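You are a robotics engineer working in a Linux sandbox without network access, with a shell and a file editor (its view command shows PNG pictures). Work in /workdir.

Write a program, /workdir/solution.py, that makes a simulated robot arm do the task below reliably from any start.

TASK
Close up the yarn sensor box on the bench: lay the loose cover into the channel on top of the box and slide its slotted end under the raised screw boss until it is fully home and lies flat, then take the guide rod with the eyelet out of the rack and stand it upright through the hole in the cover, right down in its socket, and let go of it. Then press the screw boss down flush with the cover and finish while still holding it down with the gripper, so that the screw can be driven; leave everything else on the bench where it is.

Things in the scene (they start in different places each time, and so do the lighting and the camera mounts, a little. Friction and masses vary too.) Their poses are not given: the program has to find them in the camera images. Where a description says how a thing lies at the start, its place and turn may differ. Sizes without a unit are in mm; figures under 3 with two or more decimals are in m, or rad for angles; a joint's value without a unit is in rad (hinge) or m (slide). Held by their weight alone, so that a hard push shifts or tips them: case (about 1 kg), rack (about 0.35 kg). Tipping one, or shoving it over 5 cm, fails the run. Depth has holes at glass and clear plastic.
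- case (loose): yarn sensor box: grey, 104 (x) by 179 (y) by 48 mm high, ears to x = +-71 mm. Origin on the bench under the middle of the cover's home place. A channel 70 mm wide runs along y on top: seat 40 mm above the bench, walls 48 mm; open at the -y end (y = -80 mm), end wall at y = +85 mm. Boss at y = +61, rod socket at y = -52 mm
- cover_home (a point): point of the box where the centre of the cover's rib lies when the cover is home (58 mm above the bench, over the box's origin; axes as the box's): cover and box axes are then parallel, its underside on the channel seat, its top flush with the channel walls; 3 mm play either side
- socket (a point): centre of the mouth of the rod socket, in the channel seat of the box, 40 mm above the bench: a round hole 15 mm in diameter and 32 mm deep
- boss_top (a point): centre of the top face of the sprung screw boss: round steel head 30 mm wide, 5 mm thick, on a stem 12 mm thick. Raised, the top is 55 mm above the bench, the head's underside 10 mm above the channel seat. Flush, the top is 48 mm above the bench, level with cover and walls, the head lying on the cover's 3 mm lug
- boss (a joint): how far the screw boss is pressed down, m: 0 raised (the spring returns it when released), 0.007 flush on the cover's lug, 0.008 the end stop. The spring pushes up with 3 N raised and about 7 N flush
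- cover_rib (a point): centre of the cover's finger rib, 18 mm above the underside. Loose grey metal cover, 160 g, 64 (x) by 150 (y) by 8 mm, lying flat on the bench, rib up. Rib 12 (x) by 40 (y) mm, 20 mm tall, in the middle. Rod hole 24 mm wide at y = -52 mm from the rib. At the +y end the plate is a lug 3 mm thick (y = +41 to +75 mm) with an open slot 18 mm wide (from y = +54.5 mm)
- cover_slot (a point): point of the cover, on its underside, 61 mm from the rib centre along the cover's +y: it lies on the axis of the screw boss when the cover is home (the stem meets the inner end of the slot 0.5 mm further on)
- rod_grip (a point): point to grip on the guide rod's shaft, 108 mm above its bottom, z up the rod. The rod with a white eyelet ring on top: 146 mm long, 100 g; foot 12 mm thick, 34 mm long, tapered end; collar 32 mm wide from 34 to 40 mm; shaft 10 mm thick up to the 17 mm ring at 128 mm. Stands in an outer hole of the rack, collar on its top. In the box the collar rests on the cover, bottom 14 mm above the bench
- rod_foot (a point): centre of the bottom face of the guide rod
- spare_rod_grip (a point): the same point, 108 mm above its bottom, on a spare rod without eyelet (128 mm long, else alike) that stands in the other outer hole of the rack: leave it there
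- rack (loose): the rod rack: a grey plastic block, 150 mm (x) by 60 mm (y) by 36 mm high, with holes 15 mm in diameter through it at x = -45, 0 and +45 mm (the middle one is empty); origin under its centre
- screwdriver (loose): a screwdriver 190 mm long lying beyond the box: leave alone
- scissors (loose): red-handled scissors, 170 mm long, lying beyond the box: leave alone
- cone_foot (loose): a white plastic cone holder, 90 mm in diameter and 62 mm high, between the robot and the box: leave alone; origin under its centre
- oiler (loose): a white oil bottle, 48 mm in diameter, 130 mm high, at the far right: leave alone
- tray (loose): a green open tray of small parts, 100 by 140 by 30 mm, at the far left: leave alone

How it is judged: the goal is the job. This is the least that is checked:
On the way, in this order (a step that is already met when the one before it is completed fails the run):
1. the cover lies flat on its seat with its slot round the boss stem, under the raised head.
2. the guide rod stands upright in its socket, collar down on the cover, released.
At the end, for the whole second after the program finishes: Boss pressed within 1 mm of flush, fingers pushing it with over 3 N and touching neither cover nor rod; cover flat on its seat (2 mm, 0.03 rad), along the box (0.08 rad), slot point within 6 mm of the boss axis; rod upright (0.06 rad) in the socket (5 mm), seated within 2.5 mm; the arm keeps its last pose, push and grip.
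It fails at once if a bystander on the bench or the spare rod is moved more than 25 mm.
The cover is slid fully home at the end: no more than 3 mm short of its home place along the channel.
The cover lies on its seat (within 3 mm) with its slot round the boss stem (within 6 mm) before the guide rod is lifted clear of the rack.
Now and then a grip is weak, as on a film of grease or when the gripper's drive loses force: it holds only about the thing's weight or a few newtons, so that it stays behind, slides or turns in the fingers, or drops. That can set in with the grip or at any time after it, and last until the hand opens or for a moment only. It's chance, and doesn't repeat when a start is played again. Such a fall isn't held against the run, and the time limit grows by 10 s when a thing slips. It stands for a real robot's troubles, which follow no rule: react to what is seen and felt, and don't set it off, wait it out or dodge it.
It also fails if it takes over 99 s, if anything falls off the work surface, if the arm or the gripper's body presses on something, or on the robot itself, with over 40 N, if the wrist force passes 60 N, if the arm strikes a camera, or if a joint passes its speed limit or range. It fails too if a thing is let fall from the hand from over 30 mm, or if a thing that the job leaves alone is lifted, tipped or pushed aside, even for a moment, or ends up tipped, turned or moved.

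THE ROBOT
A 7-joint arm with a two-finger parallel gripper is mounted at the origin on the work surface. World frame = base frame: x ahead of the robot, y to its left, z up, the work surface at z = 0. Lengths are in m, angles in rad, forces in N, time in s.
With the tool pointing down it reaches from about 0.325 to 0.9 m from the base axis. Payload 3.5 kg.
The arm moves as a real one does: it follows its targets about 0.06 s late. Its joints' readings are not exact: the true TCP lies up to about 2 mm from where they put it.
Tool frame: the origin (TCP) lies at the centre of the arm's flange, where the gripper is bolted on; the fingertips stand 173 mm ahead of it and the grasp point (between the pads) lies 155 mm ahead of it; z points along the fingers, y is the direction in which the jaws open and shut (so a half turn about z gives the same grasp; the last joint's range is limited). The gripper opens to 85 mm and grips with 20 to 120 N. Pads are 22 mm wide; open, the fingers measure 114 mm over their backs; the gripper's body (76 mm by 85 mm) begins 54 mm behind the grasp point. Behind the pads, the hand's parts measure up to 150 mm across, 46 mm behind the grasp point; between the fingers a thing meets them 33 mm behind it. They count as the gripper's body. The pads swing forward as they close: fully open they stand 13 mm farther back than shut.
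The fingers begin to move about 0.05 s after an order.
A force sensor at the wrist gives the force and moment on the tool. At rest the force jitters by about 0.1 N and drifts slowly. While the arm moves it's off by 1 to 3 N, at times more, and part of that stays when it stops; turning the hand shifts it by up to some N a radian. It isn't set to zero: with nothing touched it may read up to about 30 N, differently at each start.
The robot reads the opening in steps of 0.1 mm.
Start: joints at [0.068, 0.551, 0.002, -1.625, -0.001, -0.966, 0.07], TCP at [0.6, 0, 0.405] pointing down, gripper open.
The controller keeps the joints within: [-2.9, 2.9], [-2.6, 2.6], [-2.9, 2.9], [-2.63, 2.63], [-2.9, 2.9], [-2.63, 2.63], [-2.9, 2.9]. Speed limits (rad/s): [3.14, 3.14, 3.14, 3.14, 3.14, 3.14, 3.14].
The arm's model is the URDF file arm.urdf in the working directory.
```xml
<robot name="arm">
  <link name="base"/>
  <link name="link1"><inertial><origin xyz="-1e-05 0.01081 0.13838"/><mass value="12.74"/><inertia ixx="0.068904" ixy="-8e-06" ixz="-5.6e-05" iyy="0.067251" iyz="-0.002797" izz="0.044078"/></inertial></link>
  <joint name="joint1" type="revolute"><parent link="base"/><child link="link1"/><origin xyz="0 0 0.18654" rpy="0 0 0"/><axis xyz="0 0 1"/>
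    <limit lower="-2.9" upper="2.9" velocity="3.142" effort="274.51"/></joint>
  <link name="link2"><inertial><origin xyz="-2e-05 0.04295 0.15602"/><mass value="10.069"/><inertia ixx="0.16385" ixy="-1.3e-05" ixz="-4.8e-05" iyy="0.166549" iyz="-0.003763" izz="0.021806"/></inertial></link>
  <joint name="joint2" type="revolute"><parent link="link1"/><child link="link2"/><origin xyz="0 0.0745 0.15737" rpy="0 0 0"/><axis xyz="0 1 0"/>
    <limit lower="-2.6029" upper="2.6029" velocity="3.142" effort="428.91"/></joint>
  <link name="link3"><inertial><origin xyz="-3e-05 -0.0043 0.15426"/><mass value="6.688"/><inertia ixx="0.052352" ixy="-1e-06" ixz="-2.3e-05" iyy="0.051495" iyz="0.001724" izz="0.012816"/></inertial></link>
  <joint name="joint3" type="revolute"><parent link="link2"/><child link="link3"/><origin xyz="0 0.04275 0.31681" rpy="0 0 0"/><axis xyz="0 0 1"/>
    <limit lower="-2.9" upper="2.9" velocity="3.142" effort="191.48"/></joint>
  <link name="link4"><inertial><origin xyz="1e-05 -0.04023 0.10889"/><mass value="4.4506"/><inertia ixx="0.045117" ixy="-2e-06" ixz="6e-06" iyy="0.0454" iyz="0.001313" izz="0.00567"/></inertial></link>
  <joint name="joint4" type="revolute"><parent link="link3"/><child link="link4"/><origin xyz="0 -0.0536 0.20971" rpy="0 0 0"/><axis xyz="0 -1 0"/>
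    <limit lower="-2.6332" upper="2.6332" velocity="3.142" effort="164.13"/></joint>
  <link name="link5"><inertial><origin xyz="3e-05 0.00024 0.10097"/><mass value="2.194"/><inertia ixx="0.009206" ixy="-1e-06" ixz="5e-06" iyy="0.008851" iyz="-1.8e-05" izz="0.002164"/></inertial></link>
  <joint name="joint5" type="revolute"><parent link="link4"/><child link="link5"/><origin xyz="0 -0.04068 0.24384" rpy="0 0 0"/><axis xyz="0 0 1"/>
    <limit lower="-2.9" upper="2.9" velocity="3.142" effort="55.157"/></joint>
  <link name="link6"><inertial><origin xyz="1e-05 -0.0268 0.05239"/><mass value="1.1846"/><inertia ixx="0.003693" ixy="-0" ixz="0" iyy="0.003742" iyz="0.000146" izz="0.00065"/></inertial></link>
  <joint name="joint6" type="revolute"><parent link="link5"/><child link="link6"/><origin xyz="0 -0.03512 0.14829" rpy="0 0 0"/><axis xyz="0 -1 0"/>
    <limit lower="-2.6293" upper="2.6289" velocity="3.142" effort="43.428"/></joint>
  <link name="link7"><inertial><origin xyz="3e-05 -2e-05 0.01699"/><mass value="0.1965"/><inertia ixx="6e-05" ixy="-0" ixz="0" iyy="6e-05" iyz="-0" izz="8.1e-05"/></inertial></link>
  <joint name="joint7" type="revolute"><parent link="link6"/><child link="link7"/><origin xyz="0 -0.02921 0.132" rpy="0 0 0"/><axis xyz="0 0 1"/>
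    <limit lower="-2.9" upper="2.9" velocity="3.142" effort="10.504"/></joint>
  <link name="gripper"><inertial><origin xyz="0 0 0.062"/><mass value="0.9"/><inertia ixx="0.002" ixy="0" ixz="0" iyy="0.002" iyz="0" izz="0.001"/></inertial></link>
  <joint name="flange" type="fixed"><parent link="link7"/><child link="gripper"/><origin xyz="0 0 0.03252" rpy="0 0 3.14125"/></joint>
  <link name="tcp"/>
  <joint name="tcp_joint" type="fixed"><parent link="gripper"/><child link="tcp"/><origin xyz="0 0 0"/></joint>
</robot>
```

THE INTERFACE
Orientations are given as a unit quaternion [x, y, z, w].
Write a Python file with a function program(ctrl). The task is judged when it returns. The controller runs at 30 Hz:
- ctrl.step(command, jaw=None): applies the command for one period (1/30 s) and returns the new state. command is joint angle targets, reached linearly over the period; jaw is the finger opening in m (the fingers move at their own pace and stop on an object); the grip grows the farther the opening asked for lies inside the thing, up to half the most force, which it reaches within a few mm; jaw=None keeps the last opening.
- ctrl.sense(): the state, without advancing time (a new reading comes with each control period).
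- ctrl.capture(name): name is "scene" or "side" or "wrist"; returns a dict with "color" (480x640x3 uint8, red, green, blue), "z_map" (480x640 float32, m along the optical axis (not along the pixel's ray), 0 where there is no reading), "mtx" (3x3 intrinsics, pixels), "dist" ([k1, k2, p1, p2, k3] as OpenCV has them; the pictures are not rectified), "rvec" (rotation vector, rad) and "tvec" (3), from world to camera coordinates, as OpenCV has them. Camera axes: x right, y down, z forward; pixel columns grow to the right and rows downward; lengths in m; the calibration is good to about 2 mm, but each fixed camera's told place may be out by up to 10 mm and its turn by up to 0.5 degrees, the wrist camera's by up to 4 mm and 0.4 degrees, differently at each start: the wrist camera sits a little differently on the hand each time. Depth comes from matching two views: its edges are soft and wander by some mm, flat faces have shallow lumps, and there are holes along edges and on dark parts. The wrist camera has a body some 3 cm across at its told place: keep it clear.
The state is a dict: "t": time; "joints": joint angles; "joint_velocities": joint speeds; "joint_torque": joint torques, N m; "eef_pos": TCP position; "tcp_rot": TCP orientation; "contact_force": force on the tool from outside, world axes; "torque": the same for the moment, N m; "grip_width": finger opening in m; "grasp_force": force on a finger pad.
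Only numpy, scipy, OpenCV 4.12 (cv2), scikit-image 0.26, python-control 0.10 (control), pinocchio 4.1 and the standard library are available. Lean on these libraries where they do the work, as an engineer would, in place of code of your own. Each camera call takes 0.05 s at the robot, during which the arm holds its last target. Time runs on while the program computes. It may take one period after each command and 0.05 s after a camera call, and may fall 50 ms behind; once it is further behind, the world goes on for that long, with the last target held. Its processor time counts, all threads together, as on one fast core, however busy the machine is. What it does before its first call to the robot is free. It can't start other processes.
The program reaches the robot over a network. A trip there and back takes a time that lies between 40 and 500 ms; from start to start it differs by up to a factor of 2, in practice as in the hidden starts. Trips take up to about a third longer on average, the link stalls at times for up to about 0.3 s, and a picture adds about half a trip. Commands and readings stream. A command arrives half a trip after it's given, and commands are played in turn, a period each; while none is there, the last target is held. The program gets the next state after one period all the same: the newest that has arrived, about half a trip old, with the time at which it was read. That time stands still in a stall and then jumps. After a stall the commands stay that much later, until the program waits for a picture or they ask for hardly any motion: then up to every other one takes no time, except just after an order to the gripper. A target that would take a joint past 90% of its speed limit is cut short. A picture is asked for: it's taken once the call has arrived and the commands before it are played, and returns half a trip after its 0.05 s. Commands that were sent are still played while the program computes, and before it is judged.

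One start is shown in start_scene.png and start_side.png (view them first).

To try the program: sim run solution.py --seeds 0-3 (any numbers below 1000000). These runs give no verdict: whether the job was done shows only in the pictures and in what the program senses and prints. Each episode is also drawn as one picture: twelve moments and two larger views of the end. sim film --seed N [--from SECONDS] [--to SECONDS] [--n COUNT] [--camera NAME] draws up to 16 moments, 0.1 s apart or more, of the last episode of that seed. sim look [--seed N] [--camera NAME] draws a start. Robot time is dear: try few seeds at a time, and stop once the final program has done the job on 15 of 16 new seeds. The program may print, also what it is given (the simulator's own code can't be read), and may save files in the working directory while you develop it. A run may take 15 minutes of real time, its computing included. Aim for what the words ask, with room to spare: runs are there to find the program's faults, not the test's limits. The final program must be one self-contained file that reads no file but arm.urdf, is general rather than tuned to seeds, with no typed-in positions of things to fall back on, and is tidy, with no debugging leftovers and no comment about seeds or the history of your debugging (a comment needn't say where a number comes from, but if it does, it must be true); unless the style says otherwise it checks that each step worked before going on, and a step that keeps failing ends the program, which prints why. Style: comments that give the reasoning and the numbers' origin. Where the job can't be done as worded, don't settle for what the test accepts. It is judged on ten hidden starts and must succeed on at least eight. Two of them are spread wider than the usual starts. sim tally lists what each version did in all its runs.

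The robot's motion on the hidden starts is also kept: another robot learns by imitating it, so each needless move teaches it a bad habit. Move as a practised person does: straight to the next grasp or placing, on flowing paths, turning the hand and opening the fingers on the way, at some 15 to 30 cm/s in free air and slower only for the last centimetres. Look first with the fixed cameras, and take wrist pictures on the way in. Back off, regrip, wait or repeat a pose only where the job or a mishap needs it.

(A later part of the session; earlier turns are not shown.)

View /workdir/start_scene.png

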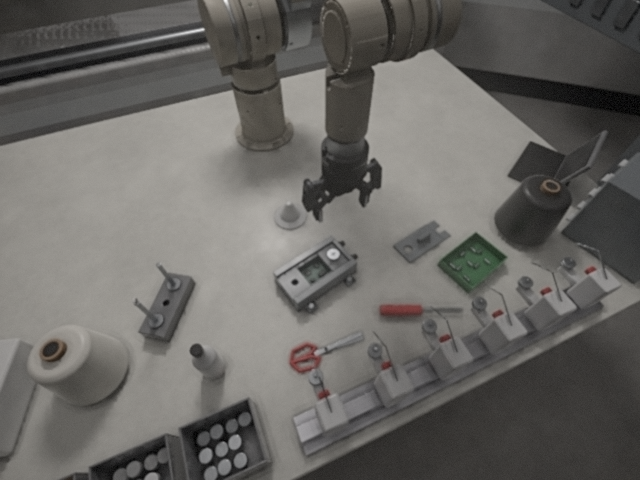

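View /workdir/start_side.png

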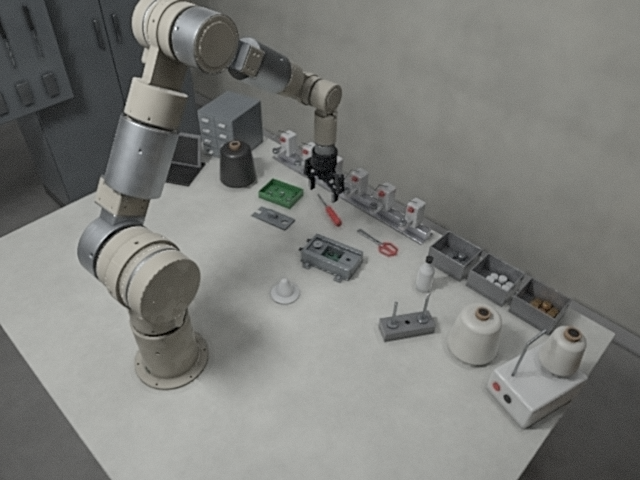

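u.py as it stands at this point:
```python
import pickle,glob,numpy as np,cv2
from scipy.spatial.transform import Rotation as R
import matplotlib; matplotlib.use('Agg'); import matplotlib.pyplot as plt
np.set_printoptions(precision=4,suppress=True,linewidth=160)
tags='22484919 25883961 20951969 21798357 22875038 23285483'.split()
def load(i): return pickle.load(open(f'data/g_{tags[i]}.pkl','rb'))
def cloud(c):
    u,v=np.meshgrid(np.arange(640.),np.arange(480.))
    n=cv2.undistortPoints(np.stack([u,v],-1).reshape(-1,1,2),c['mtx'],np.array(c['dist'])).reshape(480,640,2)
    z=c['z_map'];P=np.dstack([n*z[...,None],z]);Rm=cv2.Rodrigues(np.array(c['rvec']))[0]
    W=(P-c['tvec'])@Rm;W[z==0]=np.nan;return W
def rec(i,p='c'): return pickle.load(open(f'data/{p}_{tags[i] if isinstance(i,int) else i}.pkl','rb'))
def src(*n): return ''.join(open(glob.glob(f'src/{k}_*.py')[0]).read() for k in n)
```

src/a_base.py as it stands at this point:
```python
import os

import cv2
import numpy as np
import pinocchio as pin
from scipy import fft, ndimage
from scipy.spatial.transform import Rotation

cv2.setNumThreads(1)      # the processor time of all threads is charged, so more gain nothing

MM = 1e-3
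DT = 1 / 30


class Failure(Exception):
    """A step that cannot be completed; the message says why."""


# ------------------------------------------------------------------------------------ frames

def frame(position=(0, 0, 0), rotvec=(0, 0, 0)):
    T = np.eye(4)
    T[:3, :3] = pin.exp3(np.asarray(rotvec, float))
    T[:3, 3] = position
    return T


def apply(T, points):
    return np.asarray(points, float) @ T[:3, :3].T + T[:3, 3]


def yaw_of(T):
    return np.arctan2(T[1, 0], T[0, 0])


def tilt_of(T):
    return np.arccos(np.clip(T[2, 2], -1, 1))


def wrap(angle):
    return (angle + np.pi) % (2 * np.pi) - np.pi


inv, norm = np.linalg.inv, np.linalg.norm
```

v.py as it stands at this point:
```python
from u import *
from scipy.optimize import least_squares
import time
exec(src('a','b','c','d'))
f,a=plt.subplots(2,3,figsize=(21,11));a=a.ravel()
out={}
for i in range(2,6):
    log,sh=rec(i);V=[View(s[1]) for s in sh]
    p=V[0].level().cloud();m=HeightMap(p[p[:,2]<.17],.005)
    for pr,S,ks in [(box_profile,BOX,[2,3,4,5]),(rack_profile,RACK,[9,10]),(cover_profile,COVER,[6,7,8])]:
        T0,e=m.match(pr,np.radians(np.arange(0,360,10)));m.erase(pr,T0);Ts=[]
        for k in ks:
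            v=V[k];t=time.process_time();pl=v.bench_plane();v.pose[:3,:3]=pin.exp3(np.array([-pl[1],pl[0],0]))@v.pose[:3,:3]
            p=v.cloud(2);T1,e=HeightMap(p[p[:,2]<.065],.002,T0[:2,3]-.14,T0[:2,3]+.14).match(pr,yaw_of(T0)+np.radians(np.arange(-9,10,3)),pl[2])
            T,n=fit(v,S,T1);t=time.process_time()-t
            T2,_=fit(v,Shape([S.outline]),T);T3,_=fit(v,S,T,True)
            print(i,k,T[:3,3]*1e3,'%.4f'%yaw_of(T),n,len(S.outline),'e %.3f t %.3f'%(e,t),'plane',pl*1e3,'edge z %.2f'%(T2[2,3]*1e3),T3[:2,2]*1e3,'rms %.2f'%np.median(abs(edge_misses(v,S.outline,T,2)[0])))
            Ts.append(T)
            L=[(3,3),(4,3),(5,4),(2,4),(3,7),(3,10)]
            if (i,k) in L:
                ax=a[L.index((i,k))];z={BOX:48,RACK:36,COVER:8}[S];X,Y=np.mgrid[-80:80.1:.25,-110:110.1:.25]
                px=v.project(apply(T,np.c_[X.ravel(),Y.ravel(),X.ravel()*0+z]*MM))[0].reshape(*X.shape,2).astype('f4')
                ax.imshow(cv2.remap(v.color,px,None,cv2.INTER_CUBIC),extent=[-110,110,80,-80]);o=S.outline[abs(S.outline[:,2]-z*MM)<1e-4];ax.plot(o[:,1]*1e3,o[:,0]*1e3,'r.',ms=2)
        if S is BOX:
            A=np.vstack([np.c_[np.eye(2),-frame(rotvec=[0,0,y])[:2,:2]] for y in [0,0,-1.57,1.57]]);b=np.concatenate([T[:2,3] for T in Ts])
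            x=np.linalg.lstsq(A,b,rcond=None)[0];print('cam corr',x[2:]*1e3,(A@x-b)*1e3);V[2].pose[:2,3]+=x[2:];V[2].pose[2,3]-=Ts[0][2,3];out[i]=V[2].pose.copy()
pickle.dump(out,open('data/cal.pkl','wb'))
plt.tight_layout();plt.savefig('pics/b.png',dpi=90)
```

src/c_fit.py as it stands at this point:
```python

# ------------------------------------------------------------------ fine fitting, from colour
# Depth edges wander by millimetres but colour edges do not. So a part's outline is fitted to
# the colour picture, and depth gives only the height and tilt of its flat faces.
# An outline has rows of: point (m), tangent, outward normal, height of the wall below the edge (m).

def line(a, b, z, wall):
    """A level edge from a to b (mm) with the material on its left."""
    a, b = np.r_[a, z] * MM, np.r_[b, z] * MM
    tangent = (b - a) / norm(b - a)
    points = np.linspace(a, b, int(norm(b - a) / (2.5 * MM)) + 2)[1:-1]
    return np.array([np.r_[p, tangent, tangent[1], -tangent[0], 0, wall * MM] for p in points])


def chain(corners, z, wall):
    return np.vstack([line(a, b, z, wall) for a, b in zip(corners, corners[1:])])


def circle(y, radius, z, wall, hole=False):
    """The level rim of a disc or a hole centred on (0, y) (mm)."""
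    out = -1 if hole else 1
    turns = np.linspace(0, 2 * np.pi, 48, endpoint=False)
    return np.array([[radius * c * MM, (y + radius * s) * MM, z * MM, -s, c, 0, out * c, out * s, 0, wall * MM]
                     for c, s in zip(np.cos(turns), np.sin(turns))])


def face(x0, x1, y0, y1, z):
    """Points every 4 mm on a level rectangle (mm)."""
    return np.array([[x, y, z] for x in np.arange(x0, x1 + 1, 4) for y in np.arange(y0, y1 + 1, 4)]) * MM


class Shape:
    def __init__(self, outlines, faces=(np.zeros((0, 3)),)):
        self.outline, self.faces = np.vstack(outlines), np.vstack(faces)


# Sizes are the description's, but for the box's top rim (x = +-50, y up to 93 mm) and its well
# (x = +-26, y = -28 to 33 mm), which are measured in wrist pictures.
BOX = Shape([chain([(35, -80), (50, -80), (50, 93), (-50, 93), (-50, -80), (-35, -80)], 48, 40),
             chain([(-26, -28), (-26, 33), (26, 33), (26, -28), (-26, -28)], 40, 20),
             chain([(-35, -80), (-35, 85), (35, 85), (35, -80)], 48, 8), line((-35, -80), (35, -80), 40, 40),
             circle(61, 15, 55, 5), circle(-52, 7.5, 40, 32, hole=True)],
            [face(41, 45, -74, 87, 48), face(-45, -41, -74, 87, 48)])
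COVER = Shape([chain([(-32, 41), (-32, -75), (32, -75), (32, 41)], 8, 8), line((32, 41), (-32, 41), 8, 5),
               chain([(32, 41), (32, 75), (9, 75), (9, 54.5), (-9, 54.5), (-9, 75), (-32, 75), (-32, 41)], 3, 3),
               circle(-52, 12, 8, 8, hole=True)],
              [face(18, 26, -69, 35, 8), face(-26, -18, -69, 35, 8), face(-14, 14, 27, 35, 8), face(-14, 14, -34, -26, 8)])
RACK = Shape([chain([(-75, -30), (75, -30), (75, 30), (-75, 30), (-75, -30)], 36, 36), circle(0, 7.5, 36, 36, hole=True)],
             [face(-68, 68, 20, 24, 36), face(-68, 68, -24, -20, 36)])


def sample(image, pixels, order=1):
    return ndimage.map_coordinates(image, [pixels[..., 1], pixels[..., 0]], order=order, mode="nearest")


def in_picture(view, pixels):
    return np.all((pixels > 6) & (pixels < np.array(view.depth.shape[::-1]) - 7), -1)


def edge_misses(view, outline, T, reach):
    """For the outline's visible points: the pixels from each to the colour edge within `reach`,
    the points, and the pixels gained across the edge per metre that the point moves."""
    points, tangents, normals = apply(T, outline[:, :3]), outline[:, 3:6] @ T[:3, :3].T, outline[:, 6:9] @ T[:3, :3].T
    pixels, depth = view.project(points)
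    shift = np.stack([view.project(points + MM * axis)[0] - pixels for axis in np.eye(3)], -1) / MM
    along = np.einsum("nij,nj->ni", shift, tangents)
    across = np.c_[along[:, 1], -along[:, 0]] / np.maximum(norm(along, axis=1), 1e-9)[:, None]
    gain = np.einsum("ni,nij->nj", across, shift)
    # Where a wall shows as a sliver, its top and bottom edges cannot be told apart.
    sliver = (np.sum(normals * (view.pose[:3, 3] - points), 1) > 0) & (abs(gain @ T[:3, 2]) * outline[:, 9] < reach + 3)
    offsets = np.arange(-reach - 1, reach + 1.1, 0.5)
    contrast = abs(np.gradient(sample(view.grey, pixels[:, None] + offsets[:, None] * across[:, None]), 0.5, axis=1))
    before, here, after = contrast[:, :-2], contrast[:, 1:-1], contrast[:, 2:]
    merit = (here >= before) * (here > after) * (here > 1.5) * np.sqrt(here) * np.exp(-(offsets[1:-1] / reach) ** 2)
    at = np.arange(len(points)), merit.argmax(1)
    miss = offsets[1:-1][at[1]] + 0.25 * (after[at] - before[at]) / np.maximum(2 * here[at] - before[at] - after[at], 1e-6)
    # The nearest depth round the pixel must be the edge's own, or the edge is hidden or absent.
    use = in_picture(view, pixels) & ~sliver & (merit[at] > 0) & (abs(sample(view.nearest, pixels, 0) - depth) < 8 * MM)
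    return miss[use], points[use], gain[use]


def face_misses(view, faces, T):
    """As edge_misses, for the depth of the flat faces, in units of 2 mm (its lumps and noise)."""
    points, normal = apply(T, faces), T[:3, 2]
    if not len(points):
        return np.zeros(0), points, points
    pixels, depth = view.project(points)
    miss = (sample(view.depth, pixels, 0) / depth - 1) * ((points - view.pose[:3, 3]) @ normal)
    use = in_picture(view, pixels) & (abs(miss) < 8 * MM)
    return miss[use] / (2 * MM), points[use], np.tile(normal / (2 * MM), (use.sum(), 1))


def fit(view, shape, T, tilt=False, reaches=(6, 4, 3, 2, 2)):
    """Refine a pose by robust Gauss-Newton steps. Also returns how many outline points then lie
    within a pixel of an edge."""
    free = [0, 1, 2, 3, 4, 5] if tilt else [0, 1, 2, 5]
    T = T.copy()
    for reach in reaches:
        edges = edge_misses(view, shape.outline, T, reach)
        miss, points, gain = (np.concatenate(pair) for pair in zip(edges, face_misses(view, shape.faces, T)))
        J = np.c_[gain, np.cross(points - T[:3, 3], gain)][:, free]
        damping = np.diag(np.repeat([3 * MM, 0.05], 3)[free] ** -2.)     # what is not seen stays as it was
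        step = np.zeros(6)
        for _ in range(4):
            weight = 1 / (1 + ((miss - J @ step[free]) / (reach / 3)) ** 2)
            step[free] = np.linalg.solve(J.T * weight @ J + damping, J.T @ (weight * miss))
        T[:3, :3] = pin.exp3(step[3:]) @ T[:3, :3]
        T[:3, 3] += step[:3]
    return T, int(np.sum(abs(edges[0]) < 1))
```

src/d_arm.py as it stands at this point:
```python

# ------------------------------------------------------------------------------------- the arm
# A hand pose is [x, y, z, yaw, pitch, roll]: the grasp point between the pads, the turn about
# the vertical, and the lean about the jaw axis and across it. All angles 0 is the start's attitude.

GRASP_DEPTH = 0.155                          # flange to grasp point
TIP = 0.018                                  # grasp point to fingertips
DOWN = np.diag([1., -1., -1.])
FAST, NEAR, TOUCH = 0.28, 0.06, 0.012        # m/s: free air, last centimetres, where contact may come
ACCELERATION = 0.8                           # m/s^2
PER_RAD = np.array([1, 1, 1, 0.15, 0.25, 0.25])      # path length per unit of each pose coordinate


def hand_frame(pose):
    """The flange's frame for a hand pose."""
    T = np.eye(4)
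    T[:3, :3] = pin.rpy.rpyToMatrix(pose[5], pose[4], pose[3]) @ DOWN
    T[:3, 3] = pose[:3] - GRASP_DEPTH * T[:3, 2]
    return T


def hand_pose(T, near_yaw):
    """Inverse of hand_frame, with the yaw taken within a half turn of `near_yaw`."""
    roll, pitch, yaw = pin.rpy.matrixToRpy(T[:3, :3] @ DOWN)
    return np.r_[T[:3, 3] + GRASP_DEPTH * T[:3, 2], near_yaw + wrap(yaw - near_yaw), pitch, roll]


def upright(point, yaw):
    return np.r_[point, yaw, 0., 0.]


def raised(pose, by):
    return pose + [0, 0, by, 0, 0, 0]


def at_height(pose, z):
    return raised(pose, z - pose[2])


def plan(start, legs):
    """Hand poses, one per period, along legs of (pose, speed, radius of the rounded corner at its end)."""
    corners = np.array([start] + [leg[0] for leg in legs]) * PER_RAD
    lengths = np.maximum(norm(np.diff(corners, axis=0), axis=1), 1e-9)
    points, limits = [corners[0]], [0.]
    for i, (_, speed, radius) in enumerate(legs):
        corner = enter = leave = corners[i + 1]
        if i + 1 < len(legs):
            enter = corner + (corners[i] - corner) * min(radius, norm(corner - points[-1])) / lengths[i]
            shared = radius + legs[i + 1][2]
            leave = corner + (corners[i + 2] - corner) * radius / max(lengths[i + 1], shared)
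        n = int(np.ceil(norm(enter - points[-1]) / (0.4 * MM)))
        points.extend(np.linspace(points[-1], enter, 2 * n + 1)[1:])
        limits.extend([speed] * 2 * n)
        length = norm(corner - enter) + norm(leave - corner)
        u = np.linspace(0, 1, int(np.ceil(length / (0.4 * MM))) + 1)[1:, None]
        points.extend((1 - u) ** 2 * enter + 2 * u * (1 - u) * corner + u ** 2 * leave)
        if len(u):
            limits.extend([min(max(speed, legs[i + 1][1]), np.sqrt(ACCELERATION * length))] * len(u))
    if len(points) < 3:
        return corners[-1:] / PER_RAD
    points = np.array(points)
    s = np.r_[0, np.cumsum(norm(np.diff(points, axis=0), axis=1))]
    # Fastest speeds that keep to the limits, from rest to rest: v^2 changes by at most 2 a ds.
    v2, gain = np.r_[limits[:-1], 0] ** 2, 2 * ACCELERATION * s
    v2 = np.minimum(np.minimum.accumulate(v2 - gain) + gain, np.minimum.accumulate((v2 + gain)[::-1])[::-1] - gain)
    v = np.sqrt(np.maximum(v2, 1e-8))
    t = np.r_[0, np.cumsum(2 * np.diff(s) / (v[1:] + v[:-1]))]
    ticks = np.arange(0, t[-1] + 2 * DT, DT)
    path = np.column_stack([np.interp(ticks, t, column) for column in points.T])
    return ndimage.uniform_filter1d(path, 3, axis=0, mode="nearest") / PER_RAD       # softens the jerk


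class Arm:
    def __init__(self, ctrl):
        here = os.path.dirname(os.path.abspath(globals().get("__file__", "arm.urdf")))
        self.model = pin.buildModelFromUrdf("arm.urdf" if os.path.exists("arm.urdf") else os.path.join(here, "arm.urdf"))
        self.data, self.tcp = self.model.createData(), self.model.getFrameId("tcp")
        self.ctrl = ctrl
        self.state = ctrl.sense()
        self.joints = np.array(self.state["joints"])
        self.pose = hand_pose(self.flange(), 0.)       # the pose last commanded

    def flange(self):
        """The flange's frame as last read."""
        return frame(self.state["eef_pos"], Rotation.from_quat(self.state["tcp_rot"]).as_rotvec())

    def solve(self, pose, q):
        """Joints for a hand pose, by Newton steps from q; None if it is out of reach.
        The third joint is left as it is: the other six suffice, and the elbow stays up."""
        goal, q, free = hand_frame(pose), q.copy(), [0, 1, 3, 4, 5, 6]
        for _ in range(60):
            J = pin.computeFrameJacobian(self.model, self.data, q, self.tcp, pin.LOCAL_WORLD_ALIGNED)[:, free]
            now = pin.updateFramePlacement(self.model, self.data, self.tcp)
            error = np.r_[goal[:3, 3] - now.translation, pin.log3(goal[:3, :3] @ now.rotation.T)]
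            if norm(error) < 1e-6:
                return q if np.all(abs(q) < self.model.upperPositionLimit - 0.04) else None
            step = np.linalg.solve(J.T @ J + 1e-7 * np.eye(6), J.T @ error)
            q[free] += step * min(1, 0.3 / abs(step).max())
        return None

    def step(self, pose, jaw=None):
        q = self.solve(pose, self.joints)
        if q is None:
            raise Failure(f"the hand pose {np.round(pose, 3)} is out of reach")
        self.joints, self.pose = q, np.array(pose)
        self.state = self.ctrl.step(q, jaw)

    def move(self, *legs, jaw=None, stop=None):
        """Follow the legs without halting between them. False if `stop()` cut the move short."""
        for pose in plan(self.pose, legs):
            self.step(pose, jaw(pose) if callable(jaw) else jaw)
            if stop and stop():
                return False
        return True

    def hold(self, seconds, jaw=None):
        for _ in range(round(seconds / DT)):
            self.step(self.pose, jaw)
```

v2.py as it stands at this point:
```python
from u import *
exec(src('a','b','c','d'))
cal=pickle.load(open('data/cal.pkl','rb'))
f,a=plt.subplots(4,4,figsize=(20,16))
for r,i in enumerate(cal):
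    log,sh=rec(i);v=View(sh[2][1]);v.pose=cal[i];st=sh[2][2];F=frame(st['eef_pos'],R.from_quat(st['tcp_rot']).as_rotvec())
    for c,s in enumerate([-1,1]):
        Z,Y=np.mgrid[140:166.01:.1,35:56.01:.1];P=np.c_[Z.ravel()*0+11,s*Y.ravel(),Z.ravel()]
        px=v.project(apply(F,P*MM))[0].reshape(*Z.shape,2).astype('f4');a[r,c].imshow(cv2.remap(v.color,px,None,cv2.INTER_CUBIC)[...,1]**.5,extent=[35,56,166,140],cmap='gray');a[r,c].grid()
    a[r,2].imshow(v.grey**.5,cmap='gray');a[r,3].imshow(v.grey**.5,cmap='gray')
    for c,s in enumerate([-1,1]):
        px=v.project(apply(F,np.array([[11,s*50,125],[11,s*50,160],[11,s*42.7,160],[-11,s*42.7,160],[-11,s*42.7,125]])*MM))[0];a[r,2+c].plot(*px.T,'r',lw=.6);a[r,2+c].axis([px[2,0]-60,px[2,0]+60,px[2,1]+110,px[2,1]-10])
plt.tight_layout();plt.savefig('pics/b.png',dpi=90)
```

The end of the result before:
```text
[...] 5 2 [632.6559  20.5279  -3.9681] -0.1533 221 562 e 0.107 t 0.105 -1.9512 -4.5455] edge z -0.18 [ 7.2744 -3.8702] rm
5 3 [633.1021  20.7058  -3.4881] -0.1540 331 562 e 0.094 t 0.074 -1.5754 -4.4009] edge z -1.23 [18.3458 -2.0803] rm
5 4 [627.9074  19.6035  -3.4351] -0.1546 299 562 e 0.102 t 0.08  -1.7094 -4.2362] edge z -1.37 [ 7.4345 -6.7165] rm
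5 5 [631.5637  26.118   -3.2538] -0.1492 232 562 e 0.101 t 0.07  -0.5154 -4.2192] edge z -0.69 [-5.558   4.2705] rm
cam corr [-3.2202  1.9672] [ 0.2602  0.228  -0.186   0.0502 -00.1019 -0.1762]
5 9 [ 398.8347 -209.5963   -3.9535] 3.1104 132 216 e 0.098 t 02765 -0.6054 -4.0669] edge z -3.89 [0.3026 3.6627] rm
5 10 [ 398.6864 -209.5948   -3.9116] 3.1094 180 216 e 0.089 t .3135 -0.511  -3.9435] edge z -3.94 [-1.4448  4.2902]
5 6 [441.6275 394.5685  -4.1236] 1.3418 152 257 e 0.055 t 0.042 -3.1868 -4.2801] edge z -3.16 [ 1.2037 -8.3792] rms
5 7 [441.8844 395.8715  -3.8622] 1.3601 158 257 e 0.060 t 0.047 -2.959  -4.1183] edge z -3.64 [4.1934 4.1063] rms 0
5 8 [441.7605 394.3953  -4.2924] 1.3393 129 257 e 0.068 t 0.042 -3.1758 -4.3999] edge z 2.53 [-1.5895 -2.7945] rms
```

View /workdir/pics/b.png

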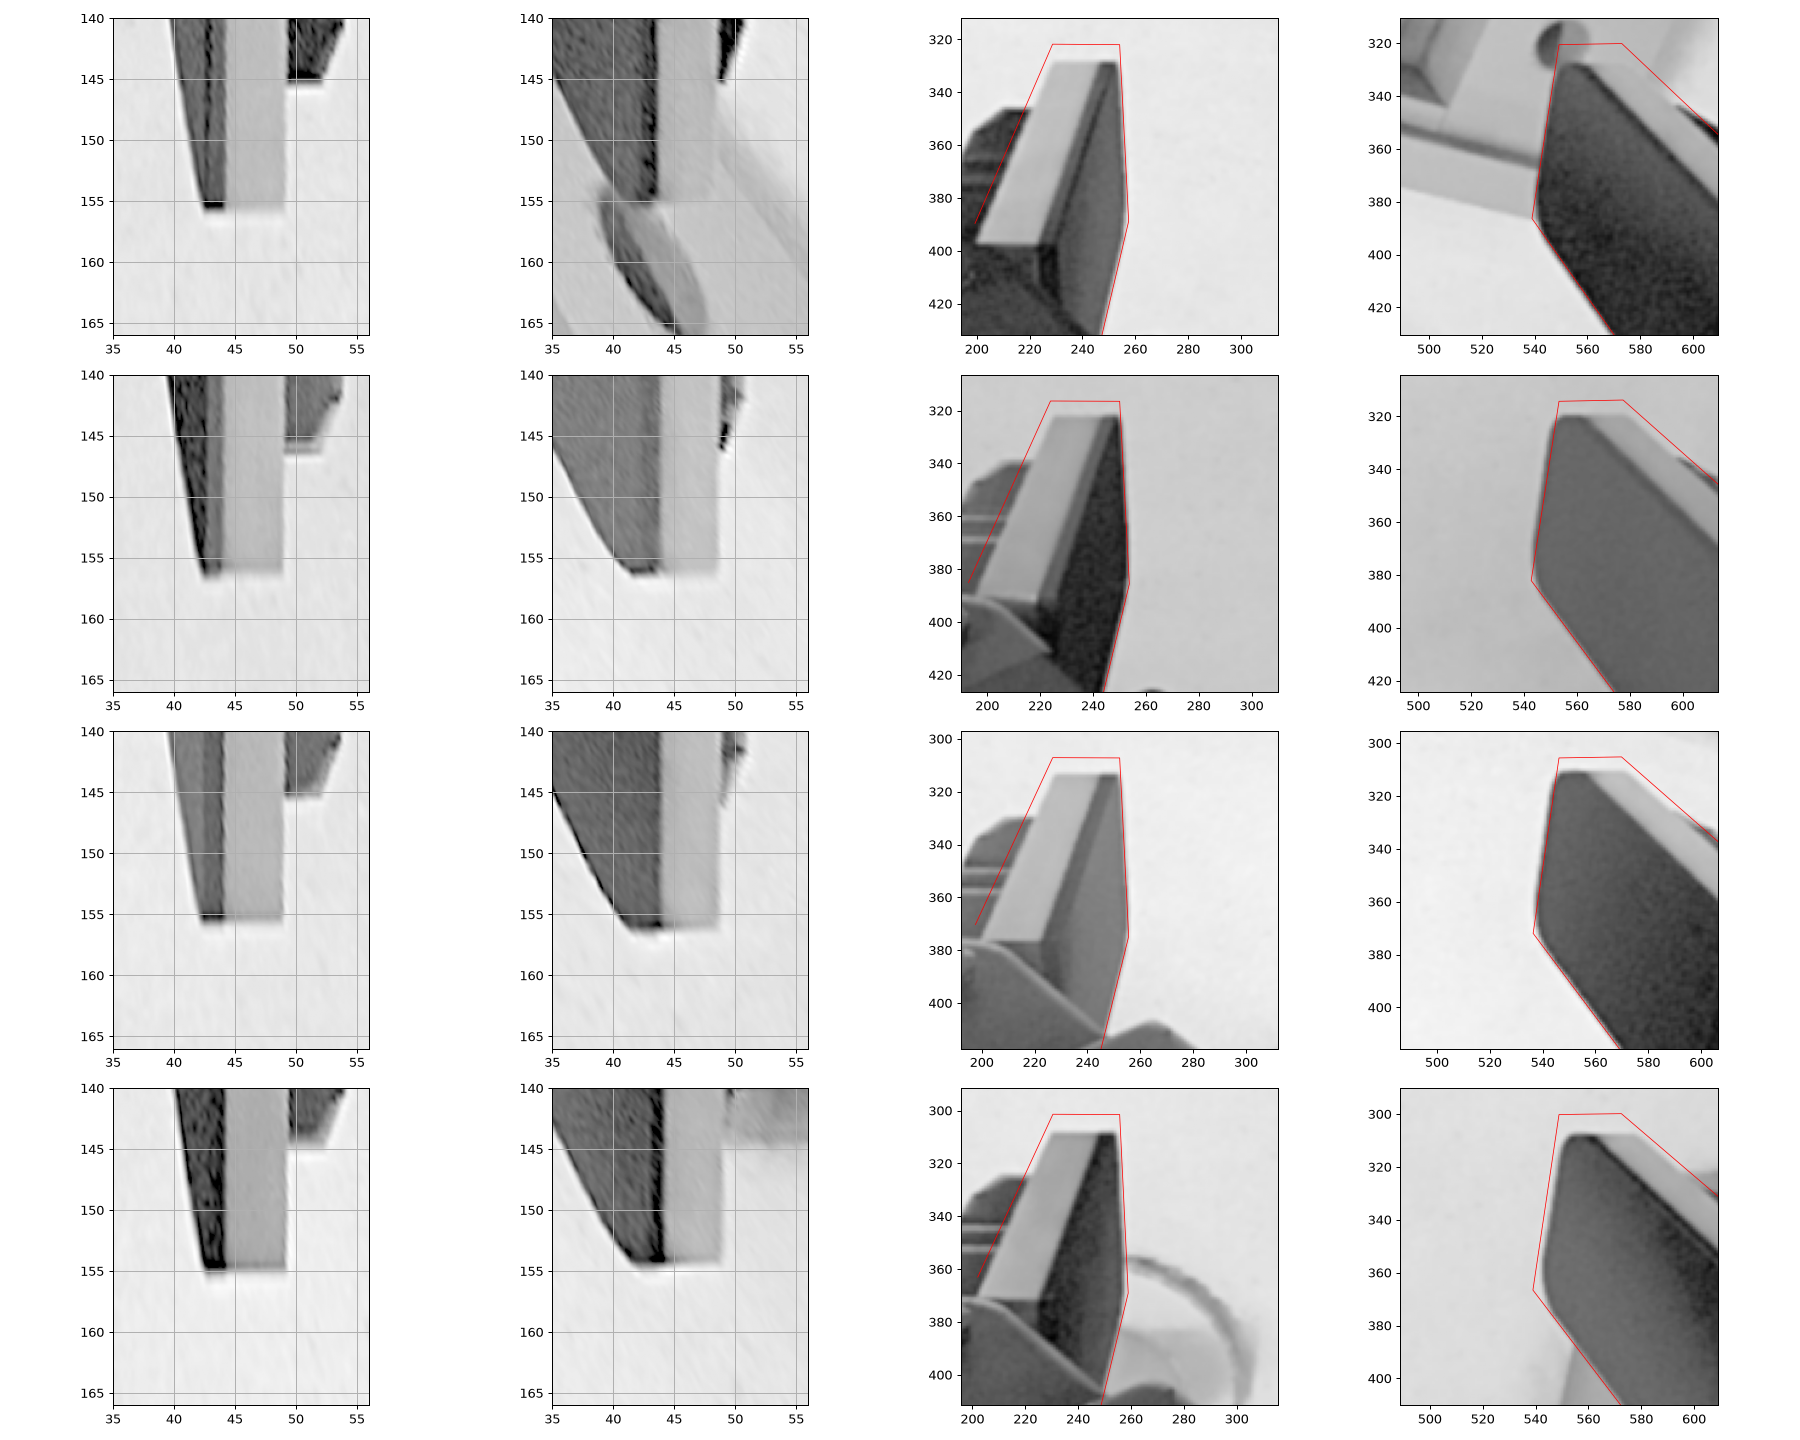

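```bash
cd /workdir; python3 - <<'E'
s=open('src/a_base.py').read()
s=s.replace("from scipy.spatial.transform","from scipy.optimize import least_squares\nfrom scipy.spatial import cKDTree\nfrom scipy.spatial.transform")
open('src/a_base.py','w').write(s)
s=open('src/c_fit.py').read()
s=s.replace('''

def sample(''','''COLLAR = Shape([circle(0, 16, 0, 6)], [circle(0, 10.5, 0, 0)[:, :3]])       # origin: centre of its top face
# Edges of the fully open fingers in the flange's frame (mm), measured with a wrist camera that
# had been calibrated by viewing the box at three turns of the hand.
FINGER_EDGES = [((11, 43, 155.7), (11, 48, 155.7)), ((11, 49, 147), (11, 49, 154)), ((11, 44.1, 128), (11, 44.1, 153)),
                ((8, 42.6, 155.7), (-7, 42.6, 155.7)), ((-11, 42.7, 136), (-11, 42.7, 152))]
FINGERS = Shape([np.r_[p * MM, (b - a) / norm(b - a), np.zeros(4)] for side in (1, -1)
                 for a, b in np.array(FINGER_EDGES) * [1, side, 1] for p in np.linspace(a, b, 14)])


def sample(''')
open('src/c_fit.py','w').write(s)

s=open('src/d_arm.py').read()
a=s.index('    def solve(')
s=s[:a]+'''    def solve(self, pose, q):
        """Joints for a hand pose, by Newton steps from q; None if it is out of reach. The spare
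        freedom keeps joints 3 and 5 near zero: the elbow stays up and the wrist does not flip."""
        goal, q = hand_frame(pose), q.copy()
        posture = np.diag([0, 0, 1., 0, 1, 0, 0])
        for _ in range(60):
            J = pin.computeFrameJacobian(self.model, self.data, q, self.tcp, pin.LOCAL_WORLD_ALIGNED)
            now = pin.updateFramePlacement(self.model, self.data, self.tcp)
            error = np.r_[goal[:3, 3] - now.translation, pin.log3(goal[:3, :3] @ now.rotation.T)]
            if norm(error) < 1e-6:
                return q if np.all(abs(q) < self.model.upperPositionLimit - 0.04) else None
            system = np.block([[posture + 1e-3 * np.eye(7), J.T], [J, -1e-9 * np.eye(6)]])
            step = np.linalg.solve(system, np.r_[-posture @ q, error])[:7]
            q += step * min(1, 0.3 / abs(step).max())
        return None

    def reaches(self, *poses):
        """Whether the joints stay in range on the way through these poses."""
        q = self.joints
        for a, b in zip((self.pose, *poses), poses):
            for pose in np.linspace(a, b, 6)[1:]:
                q = self.solve(pose, q)
                if q is None:
                    return False
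        return True

    def step(self, pose, jaw=None):
        q = self.solve(pose, self.joints)
        if q is None:
            raise Failure(f"the hand pose {np.round(pose, 3)} is out of reach")
        periods = int(abs(q - self.joints).max() / (JOINT_SPEED * DT)) + 1
        for target in np.linspace(self.joints, q, periods + 1)[1:]:
            self.state = self.ctrl.step(target, None if jaw == self.jaw else jaw)
            self.lifts.append(self.state["contact_force"][2])
        self.joints, self.pose, self.jaw = q, np.array(pose), self.jaw if jaw is None else jaw

    def move(self, *legs, jaw=None, stop=None):
        """Follow the legs without halting between them. False if `stop()` cut the move short.
        `jaw` is an opening, or a function that gives one for each pose on the way."""
        path = plan(self.pose, legs)
        for i, pose in enumerate(path):
            self.step(pose, jaw(pose) if callable(jaw) else jaw)
            if stop and stop():
                # From speed, brake along the path at 2 m/s^2; from a crawl, stop at once.
                periods = int(norm((pose - path[max(i - 1, 0)]) * PER_RAD) / (2 * DT ** 2))
                for at in i + np.cumsum(np.linspace(1, 0, periods + 1)[1:]):
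                    self.step(np.array([np.interp(at, np.arange(len(path)), column) for column in path.T]))
                return False
        return True

    def hold(self, seconds, jaw=None):
        for _ in range(round(seconds / DT)):
            self.step(self.pose, jaw)

    def lift(self):
        """Upward force on the hand, with the sensor's offset; a median, against its jitter."""
        return np.median(self.lifts)

    def bump(self, newtons):
        """A stop condition: the upward force has grown by this much. To be made at rest."""
        rest = self.state["contact_force"][2]
        return lambda: self.lift() - rest > newtons

    def empty(self):
        """The fingers have closed on nothing (the thinnest thing to hold, the eyelet, is about 4 mm)."""
        return self.state["grip_width"] < 2 * MM

    def grip(self, width):
        """Close the fingers. True once they press firmly on something of about this width."""
        for _ in range(round(1.5 / DT)):
            self.step(self.pose, 0.)
            if self.state["grasp_force"] > 20 and abs(self.state["grip_width"] - width) < 2.5 * MM:
                return True
            if self.empty():
                break
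        return False

'''
s=s.replace('''# the pose last commanded
''','''# the pose last commanded
        self.jaw = None
        self.lifts = deque(maxlen=3)
''').replace("FAST, NEAR, TOUCH = 0.28, 0.06, 0.012","FAST, NEAR, TOUCH = 0.28, 0.07, 0.015").replace("PER_RAD =","JOINT_SPEED = 2.5                            # rad/s, 80 % of the limit\nPER_RAD =")
s=s.replace('''def plan(''','''def clearance(pose, points):
    """Distance from points to the hand behind the fingers, taken as four blocks (centre and half
    size in the flange's frame, mm): linkage, body, the arm's wrist and the camera."""
    local = apply(inv(hand_frame(pose)), points[norm(points - pose[:3], axis=1) < 0.4]) / MM
    blocks = [((0, 0, 110), (20, 68, 22)), ((0, 0, 50), (38, 43, 51)), ((0, 0, -110), (55, 55, 110)),
              ((70, -21, 32), (20, 20, 20))]
    return MM * min(norm(np.maximum(abs(local - centre) - half, 0), axis=1).min(initial=999) for centre, half in blocks)


def plan(''')
open('src/d_arm.py','w').write(s)
E
sed -i 's/^import os/import os\nfrom collections import deque/' src/a_base.py
cat > src/e_find.py <<'E'

# ------------------------------------------------------------------ the parts in wrist pictures

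SEAT = 0.040                                  # height of the channel seat
HOME = frame([0, 0, SEAT])                    # the cover (origin under its rib) in the box's frame
SOCKET_Y, BOSS_Y = -0.052, 0.061
COLLAR_TOP, ROD_LENGTH = 0.040, 0.146         # along the rod, from its foot
FOOT_IN_RACK, FOOT_IN_BOX = 0.002, 0.014      # heights of the foot
ALL_ROUND = np.radians(np.arange(0, 360, 10))


def calibrate(view, flange):
    """The wrist camera's true frame within its told one, which may be 4 mm out where the socket
    leaves 1.5 mm. The bench gives its tilt, and the open fingers in the picture give the rest."""
    told = view.pose.copy()
    view.level()
    # First by search: the shift that lays the most finger edges on contrast, with something near behind it.
    slope = np.stack(np.gradient(cv2.GaussianBlur(np.sqrt(view.grey), (0, 0), 1.2))) * (view.nearest < 0.2)
    points, tangents = apply(flange, FINGERS.outline[:, :3]), FINGERS.outline[:, 3:6] @ flange[:3, :3].T
    along = view.project(points + MM * tangents)[0] - view.project(points)[0]
    along /= norm(along, axis=1)[:, None]
    shifts = np.mgrid[-6:6.1:0.5, -6:6.1:0.5, 0:1].reshape(3, -1).T * MM
    pixels = view.project((points + shifts[:, None]).reshape(-1, 3))[0].reshape(len(shifts), -1, 2)
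    contrast = abs(sample(slope[0], pixels) * along[:, 0] - sample(slope[1], pixels) * along[:, 1])
    seen, support = fit(view, FINGERS, frame(shifts[np.sqrt(contrast).sum(1).argmax()]) @ flange, reaches=(4, 3, 2, 2))
    if support < len(points) / 3:
        raise Failure("the wrist camera cannot be calibrated: it does not show the fingers")
    return inv(told) @ flange @ inv(seen) @ view.pose


def match_near(points, profile, T, yaws, floor=0.0):
    """Match a profile round a rough pose, at the given turns from it."""
    return HeightMap(points, 2 * MM, T[:2, 3] - 0.13, T[:2, 3] + 0.13).match(profile, yaw_of(T) + yaws, floor)


def find_block(view, profile, shape, rough):
    """The box or the rack near its rough pose, either way round; None if too little of it shows."""
    points = view.cloud(2)
    T, error = match_near(points[points[:, 2] < 0.062], profile, rough, np.radians(np.r_[-9:10:3, 171:190:3]))
    T, support = fit(view, shape, T)
    return T if error < 0.3 and support > len(shape.outline) / 5 else None


def off_box(points, box, top=None):
    """The points that do not belong to the box: to its walls and boss, or to anything below `top`."""
    x, y, z = apply(inv(box), points).T / MM
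    body = (abs(x) < 56) & (y > -84) & (y < 97)
    rim = body & ((abs(x) > 33) | (y > 82)) & (z < 51)
    boss = (np.hypot(x, y - 61) < 18) & (z < 58)
    if top is None:
        return points[~(rim | boss)]
    ears, plugs = (abs(x) < 75) & (abs(y - 5) < 80) & (z < 20), (abs(x) < 40) & (abs(y - 105) < 20) & (z < 40)
    rib = (abs(x) < 12) & (abs(y) < 26) & (z < 72)
    return points[~(rim | boss | ears | plugs | rib | body & (z < top / MM))]


def planes(points, count):
    """Frames (z up along the normal) of the largest flat patches tilted less than 50 degrees, by RANSAC."""
    rng = np.random.default_rng(0)
    points = points[::len(points) // 4000 + 1]
    while count and len(points) > 60:
        a, b, c = points[rng.integers(len(points), size=(3, 300))]
        normals = np.cross(b - a, c - a)
        normals /= np.maximum(norm(normals, axis=1), 1e-12)[:, None]
        close = (abs(points @ normals.T - np.sum(a * normals, 1)) < 1.2 * MM) & (abs(normals[:, 2]) > 0.64)
        patch = points[close[:, close.sum(0).argmax()]]
        if len(patch) < 30:
            return
        normal = np.linalg.eigh(np.cov(patch.T))[1][:, 0]
        yield standing(patch.mean(0), normal * np.sign(normal[2]))
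        points, count = points[abs((points - patch.mean(0)) @ normal) > 2.5 * MM], count - 1


def standing(position, axis):
    """The frame whose z lies along `axis`, turned there the shortest way."""
    return frame(position, Rotation.align_vectors([axis], [[0, 0, 1]])[0].as_rotvec())


def find_cover(view, points):
    """The cover among these points, rib up but at any height and tilt, as a slip may leave it.
    Each large flat patch is tried as its top face. None if none will do."""
    best, least = None, 0.45
    for plane in planes(points, 5):
        local = apply(inv(plane), points)
        T = HeightMap(local, 4 * MM, (-0.2, -0.2), (0.2, 0.2)).match(cover_profile, ALL_ROUND, -8 * MM)[0]
        T, error = match_near(local, cover_profile, T, np.radians(np.r_[-6:7:2, 174:187:2]), -8 * MM)
        if error < least:
            T, support = fit(view, COVER, plane @ T, tilt=True)
            if support > 50:
                best, least = T, error
        if least < 0.2:
            break
    # The tilt is measured to about 0.015 rad; below twice that, it lies flat.
    if best is not None and tilt_of(best) < 0.03:
        best = fit(view, COVER, frame(best[:3, 3], [0, 0, yaw_of(best)]))[0]
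    return best


def find_held_cover(view, expected):
    """The cover in the hand: as it was gripped, unless the picture shows that it has slipped."""
    T, support = fit(view, COVER, expected, tilt=True)
    change = inv(expected) @ T
    if support > 40 and norm(change[:3, 3]) < 2 * MM and tilt_of(change) < 0.025:
        return fit(view, COVER, expected)[0]
    points = view.cloud(2)
    x, y, z = apply(inv(view.flange), points).T
    return find_cover(view, points[(abs(y) < 0.04) & (abs(x) < 0.11) & (z < 0.24) & ((z > 0.17) | (x > 0.02))])


def find_collar(view, points, axis):
    """The centre of a rod collar's top face among these points; None if there is none.
    The face is the level along `axis` that holds the most points."""
    if len(points) < 40:
        return None
    level = points @ axis
    order = np.sort(level)
    top = order[np.argmax(np.searchsorted(order, order + 2.5 * MM) - np.searchsorted(order, order - 2.5 * MM))]
    T = standing(points[abs(level - top) < 3 * MM].mean(0), axis)
    centre, radius = cv2.minEnclosingCircle(apply(inv(T), points[abs(level - top) < 4 * MM])[:, :2].astype(np.float32) / MM)
    T, support = fit(view, COLLAR, T @ frame(np.r_[centre, 0] * MM))
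    return T[:3, 3] if support > 8 and 12 < radius < 21 else None


def find_held_rod(view, grip_point, axis):
    """The rod in the hand (origin at its foot): it runs from the collar through the place where the
    pads took it. Each pass measures the collar more squarely if the rod has swung."""
    points = view.cloud(2)
    below = (grip_point - points) @ axis
    aside = norm(points - grip_point + np.outer(below, axis), axis=1)
    points = points[(below > 0.03) & (below < 0.125) & (aside < 0.055) & (points[:, 2] > 0.075)]
    for _ in range(2):
        collar = find_collar(view, points, axis)
        if collar is None:
            return None
        axis = (grip_point - collar) / norm(grip_point - collar)
    return standing(collar - COLLAR_TOP * axis, axis)


def find_standing_rod(view, foot):
    """The guide rod if it stands about at `foot`, with x along its eyelet; None otherwise.
    Only the eyelet reaches above 134 mm: the spare rod ends at 128."""
    points = view.cloud(1, solid=False)
    points = points[norm(points[:, :2] - foot[:2], axis=1) < 0.014] - foot
    ring = points[(points[:, 2] > 0.137) & (points[:, 2] < 0.152), :2]
    collar, support = fit(view, COLLAR, frame(foot + [0, 0, COLLAR_TOP]))
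    if len(ring) < 40 or support < 8:
        return None
    along = np.linalg.eigh(np.cov(ring.T))[1][:, 1]
    return frame([*collar[:2, 3], foot[2]], [0, 0, np.arctan2(along[1], along[0])])


def rod_distance(points, foot, axis):
    """Signed distance to the rod, taken as three cylinders: foot, collar, shaft with eyelet."""
    s = (points - foot) @ axis
    r = norm(points - foot - np.outer(s, axis), axis=1)
    return np.min([np.maximum(r - radius * MM, np.maximum(start * MM - s, s - end * MM))
                   for start, end, radius in ((0, 36, 6), (34, 40, 16), (38, 146, 5))], 0)


def find_fallen_rod(points):
    """The rod at any attitude among points that nothing known explains; None if it is not there."""
    if len(points) < 60:
        return None
    cells = tuple(((points[:, :2] - points[:, :2].min(0)) / (3 * MM)).astype(int).T)
    grid = np.zeros(np.max(cells, 1) + 1, bool)
    grid[cells] = True
    labels = ndimage.label(ndimage.binary_dilation(grid, iterations=3))[0][cells]
    best, least = None, 2 * MM
    for label in np.flatnonzero(np.bincount(labels) >= 60):
        blob = points[labels == label]
        blob = blob[::len(blob) // 500 + 1]
        middle, long_axis = blob.mean(0), np.linalg.eigh(np.cov(blob.T))[1][:, 2]
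        if not 0.09 < np.ptp(blob @ long_axis) < 0.2:
            continue
        for axis in (long_axis, -long_axis):
            # The camera sees the upper side, so the axis lies some 4 mm below the points.
            feet = middle - [0, 0, 4 * MM] - np.outer(np.arange(30, 100, 2) * MM, axis)
            start = standing(min(feet, key=lambda foot: abs(rod_distance(blob, foot, axis)).mean()), axis)

            def misses(change):
                T = start @ frame(change[:3], [*change[3:], 0])
                return rod_distance(blob, T[:3, 3], T[:3, 2])

            result = least_squares(misses, np.zeros(5), loss="soft_l1", f_scale=MM, x_scale=[MM] * 3 + [0.01] * 2, max_nfev=25)
            if abs(result.fun).mean() < least:
                best, least = start @ frame(result.x[:3], [*result.x[3:], 0]), abs(result.fun).mean()
    return best

E
cat > v2.py <<'E'
from u import *
import time
exec(src('a','b','c','d','e'))
cal=pickle.load(open('data/cal.pkl','rb'))
for i in range(6):
    if i in cal: log,sh=rec(i);st=load(i)['s']
    else: d=load(i);sh=[(n,d[n]) for n in ['scene','side','wrist']];st=d['s']
    if i in cal: st=sh[2][2]
    v=View(sh[2][1]);F=frame(st['eef_pos'],R.from_quat(st['tcp_rot']).as_rotvec());told=v.pose.copy()
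    t=time.process_time();C=calibrate(v,F);v.pose=told@C;mi=edge_misses(v,FINGERS.outline,F,2)[0]
    print(i,C[:3,3]*1e3,pin.log3(C[:3,:3])*1e3,(abs(mi)<1).sum(),time.process_time()-t,(v.pose[:3,3]-cal[i][:3,3])*1e3 if i in cal else '',v.bench_plane()*1e3)
    print('   ',np.array([np.median(np.r_[edge_misses(v,FINGERS.outline[k*14:k*14+14],F,2)[0],0]) for k in range(10)]).round(1))
    def W(k): v=View(sh[k][1]);v.pose=v.pose@C;return v
    p=View(sh[0][1]).level().cloud();m=HeightMap(p[p[:,2]<.17],.005)
    b=m.match(box_profile,ALL_ROUND)[0];m.erase(box_profile,b);r=m.match(rack_profile,ALL_ROUND)[0]
    for k in ([2,3,4,5] if i in cal else [2]):
        B=find_block(W(k),box_profile,BOX,b);print('  box',B[:3,3]*1e3,yaw_of(B))
    if i not in cal: continue
    for k in [6,7,8]:
        v=W(k);t=time.process_time();p=off_box(v.cloud(2),B);T=find_cover(v,p[(p[:,2]<.09)&(p[:,2]>.002)]);print('  cover',T[:3,3]*1e3,yaw_of(T),time.process_time()-t)
    for k in [9,10]:
        v=W(k);Rk=find_block(v,rack_profile,RACK,r)
        for s in(-1,1):
            T=find_standing_rod(v,apply(Rk,[s*.045,0,.002]))
            if T is not None: print('  rod',apply(inv(Rk),T[:3,3])*1e3,np.degrees(yaw_of(T))%180)
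E
python3 v2.py
```

```text
0 [-2.7859 -1.0808 -0.0846] [3.3243 3.839  2.4043] 100 0.20785325200000004  [-0.0001  0.0001 -1.2781]
    [ 0.   0.2  0.2  0.3 -0.4  0.   0.2  0.   1.9 -0.1]
  box [551.0722 -94.8326  -0.8047] -0.33823957495113427
1 [ 1.7132 -0.2397 -0.5119] [ 4.09   -0.0612  1.2712] 101 0.13856961199999995  [-0.0012 -0.0008 -0.5576]
    [-0.   0.1  0.   0.  -0.1 -0.1  0.  -0.1 -0.2 -0.2]
  box [558.2113  -8.3654   0.0395] 0.3169275828993138
2 [-1.3597 -1.4966 -1.9127] [ 2.2476 -3.1797 -4.9393] 111 0.1545673299999999 [0.0368 0.1049 0.0535] [-0.0001 -0.0001 -0.2764]
    [-0.1  0.1 -0.1 -0.  -0.1  0.   0.1 -0.1  0.   0. ]
  box [525.8975 -92.2769   0.0631] -0.28069716246551984
  box [525.4163 -92.0417   0.2818] -0.28450246885023733
  box [524.8067 -92.8166  -0.0325] -0.2836092434950714
  box [524.3664 -91.2286   0.7015] -0.28174900292215155
  cover [ 594.2493 -267.202    -0.4884] 2.639219210011955 0.1473543479999999
  cover [ 594.4415 -267.3522   -0.7614] 2.6382772732407207 0.16320743199999965
  cover [ 594.1836 -267.0989   -0.5346] 2.6376129743113674 0.1697691059999995
  rod [43.7776 -1.1132  2.    ] 52.62968575422069
  rod [43.5138 -0.8692  2.    ] 51.00838083863624
3 [-1.4868  1.1532  1.0005] [4.1517 1.8193 0.7237] 99 0.15875882899999993 [ 0.1994 -0.0694  1.1206] [-0.0002  0.      0.8997]
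    [-0.   0.2 -0.1 -0.7 -0.2  0.   0.1 -0.   1.7  0. ]
  box [594.8271  35.0135   1.121 ] 0.05934469522346816
  box [594.8916  35.3348   0.8262] 0.057681067636932995
  box [594.2793  34.1775   0.5858] 0.05916437650102796
  box [593.5807  35.9458   0.9324] 0.05988768097185631
  cover [ 545.4354 -402.1172    0.2203] -1.1513149560197506 0.15827542099999992
  cover [ 544.7789 -402.4768   -0.1553] -1.1543464715101204 0.17332271700000046
  cover [ 545.1586 -402.2436    0.4652] -1.153568334676599 0.27098347399999945
  rod [44.293  -1.2327  2.    ] 147.74304564707268
  rod [44.434   0.7115  2.    ] 151.1165138792865
4 [-0.93    2.965  -3.1904] [ 4.3228 -0.5919  2.8758] 99 0.14234206499999935 [ 0.2197 -0.3093  0.6572] [-0.0002  0.      0.4189]
    [ 0.   0.2 -0.   1.3 -0.2 -0.   0.   0.  -0.5  0. ]
  box [578.6538   2.0849   0.6494] -0.28994004863421474
  box [578.4147   2.1521   0.6173] -0.291250755923669
  box [577.8194   1.1181   0.1574] -0.29232074006552783
  box [577.2803   2.5372   0.2231] -0.2898921892767518
  cover [ 536.9826 -220.4066   -0.0169] -0.34405795920262294 0.1454128859999999
  cover [ 537.1356 -220.3303   -0.2647] -0.3440108367597902 0.16123742099999916
  cover [ 537.2286 -220.3046    0.3582] -0.3537165403598337 0.28757560200000043
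  rod [-43.5854  -0.7136   2.    ] 101.87791613053803
  rod [-43.3699  -0.6131   2.    ] 103.1079007602093
5 [-2.1073  4.1501 -1.4759] [ 1.9248 -1.0556 -3.271 ] 101 0.17471137599999942 [-0.3272  0.1388 -1.3559] [-0.0001 -0.     -1.9319]
    [-0.1  0.2  0.  -0.3 -0.4  0.1  0.3 -0.1  2.   0. ]
  box [629.1162  22.5299  -1.3525] -0.1505136925935616
  box [629.5135  22.701   -0.9647] -0.15105923226493373
  box [629.4799  22.127   -1.1552] -0.152181405460979
  box [628.5142  23.0142  -0.8639] -0.14625403689578997
  cover [439.1807 398.0388  -1.6708] 1.365067338858891 0.14884841800000004
  cover [438.9725 398.0213  -1.3532] 1.3627529339230515 0.1732693569999988
  cover [439.4306 397.917   -1.7891] 1.3645031251412958 0.1603952900000003
  rod [44.4896 -0.6061  2.    ] 161.32962806013077
  rod [45.6525  0.8702  2.    ] 162.16385165896273
```

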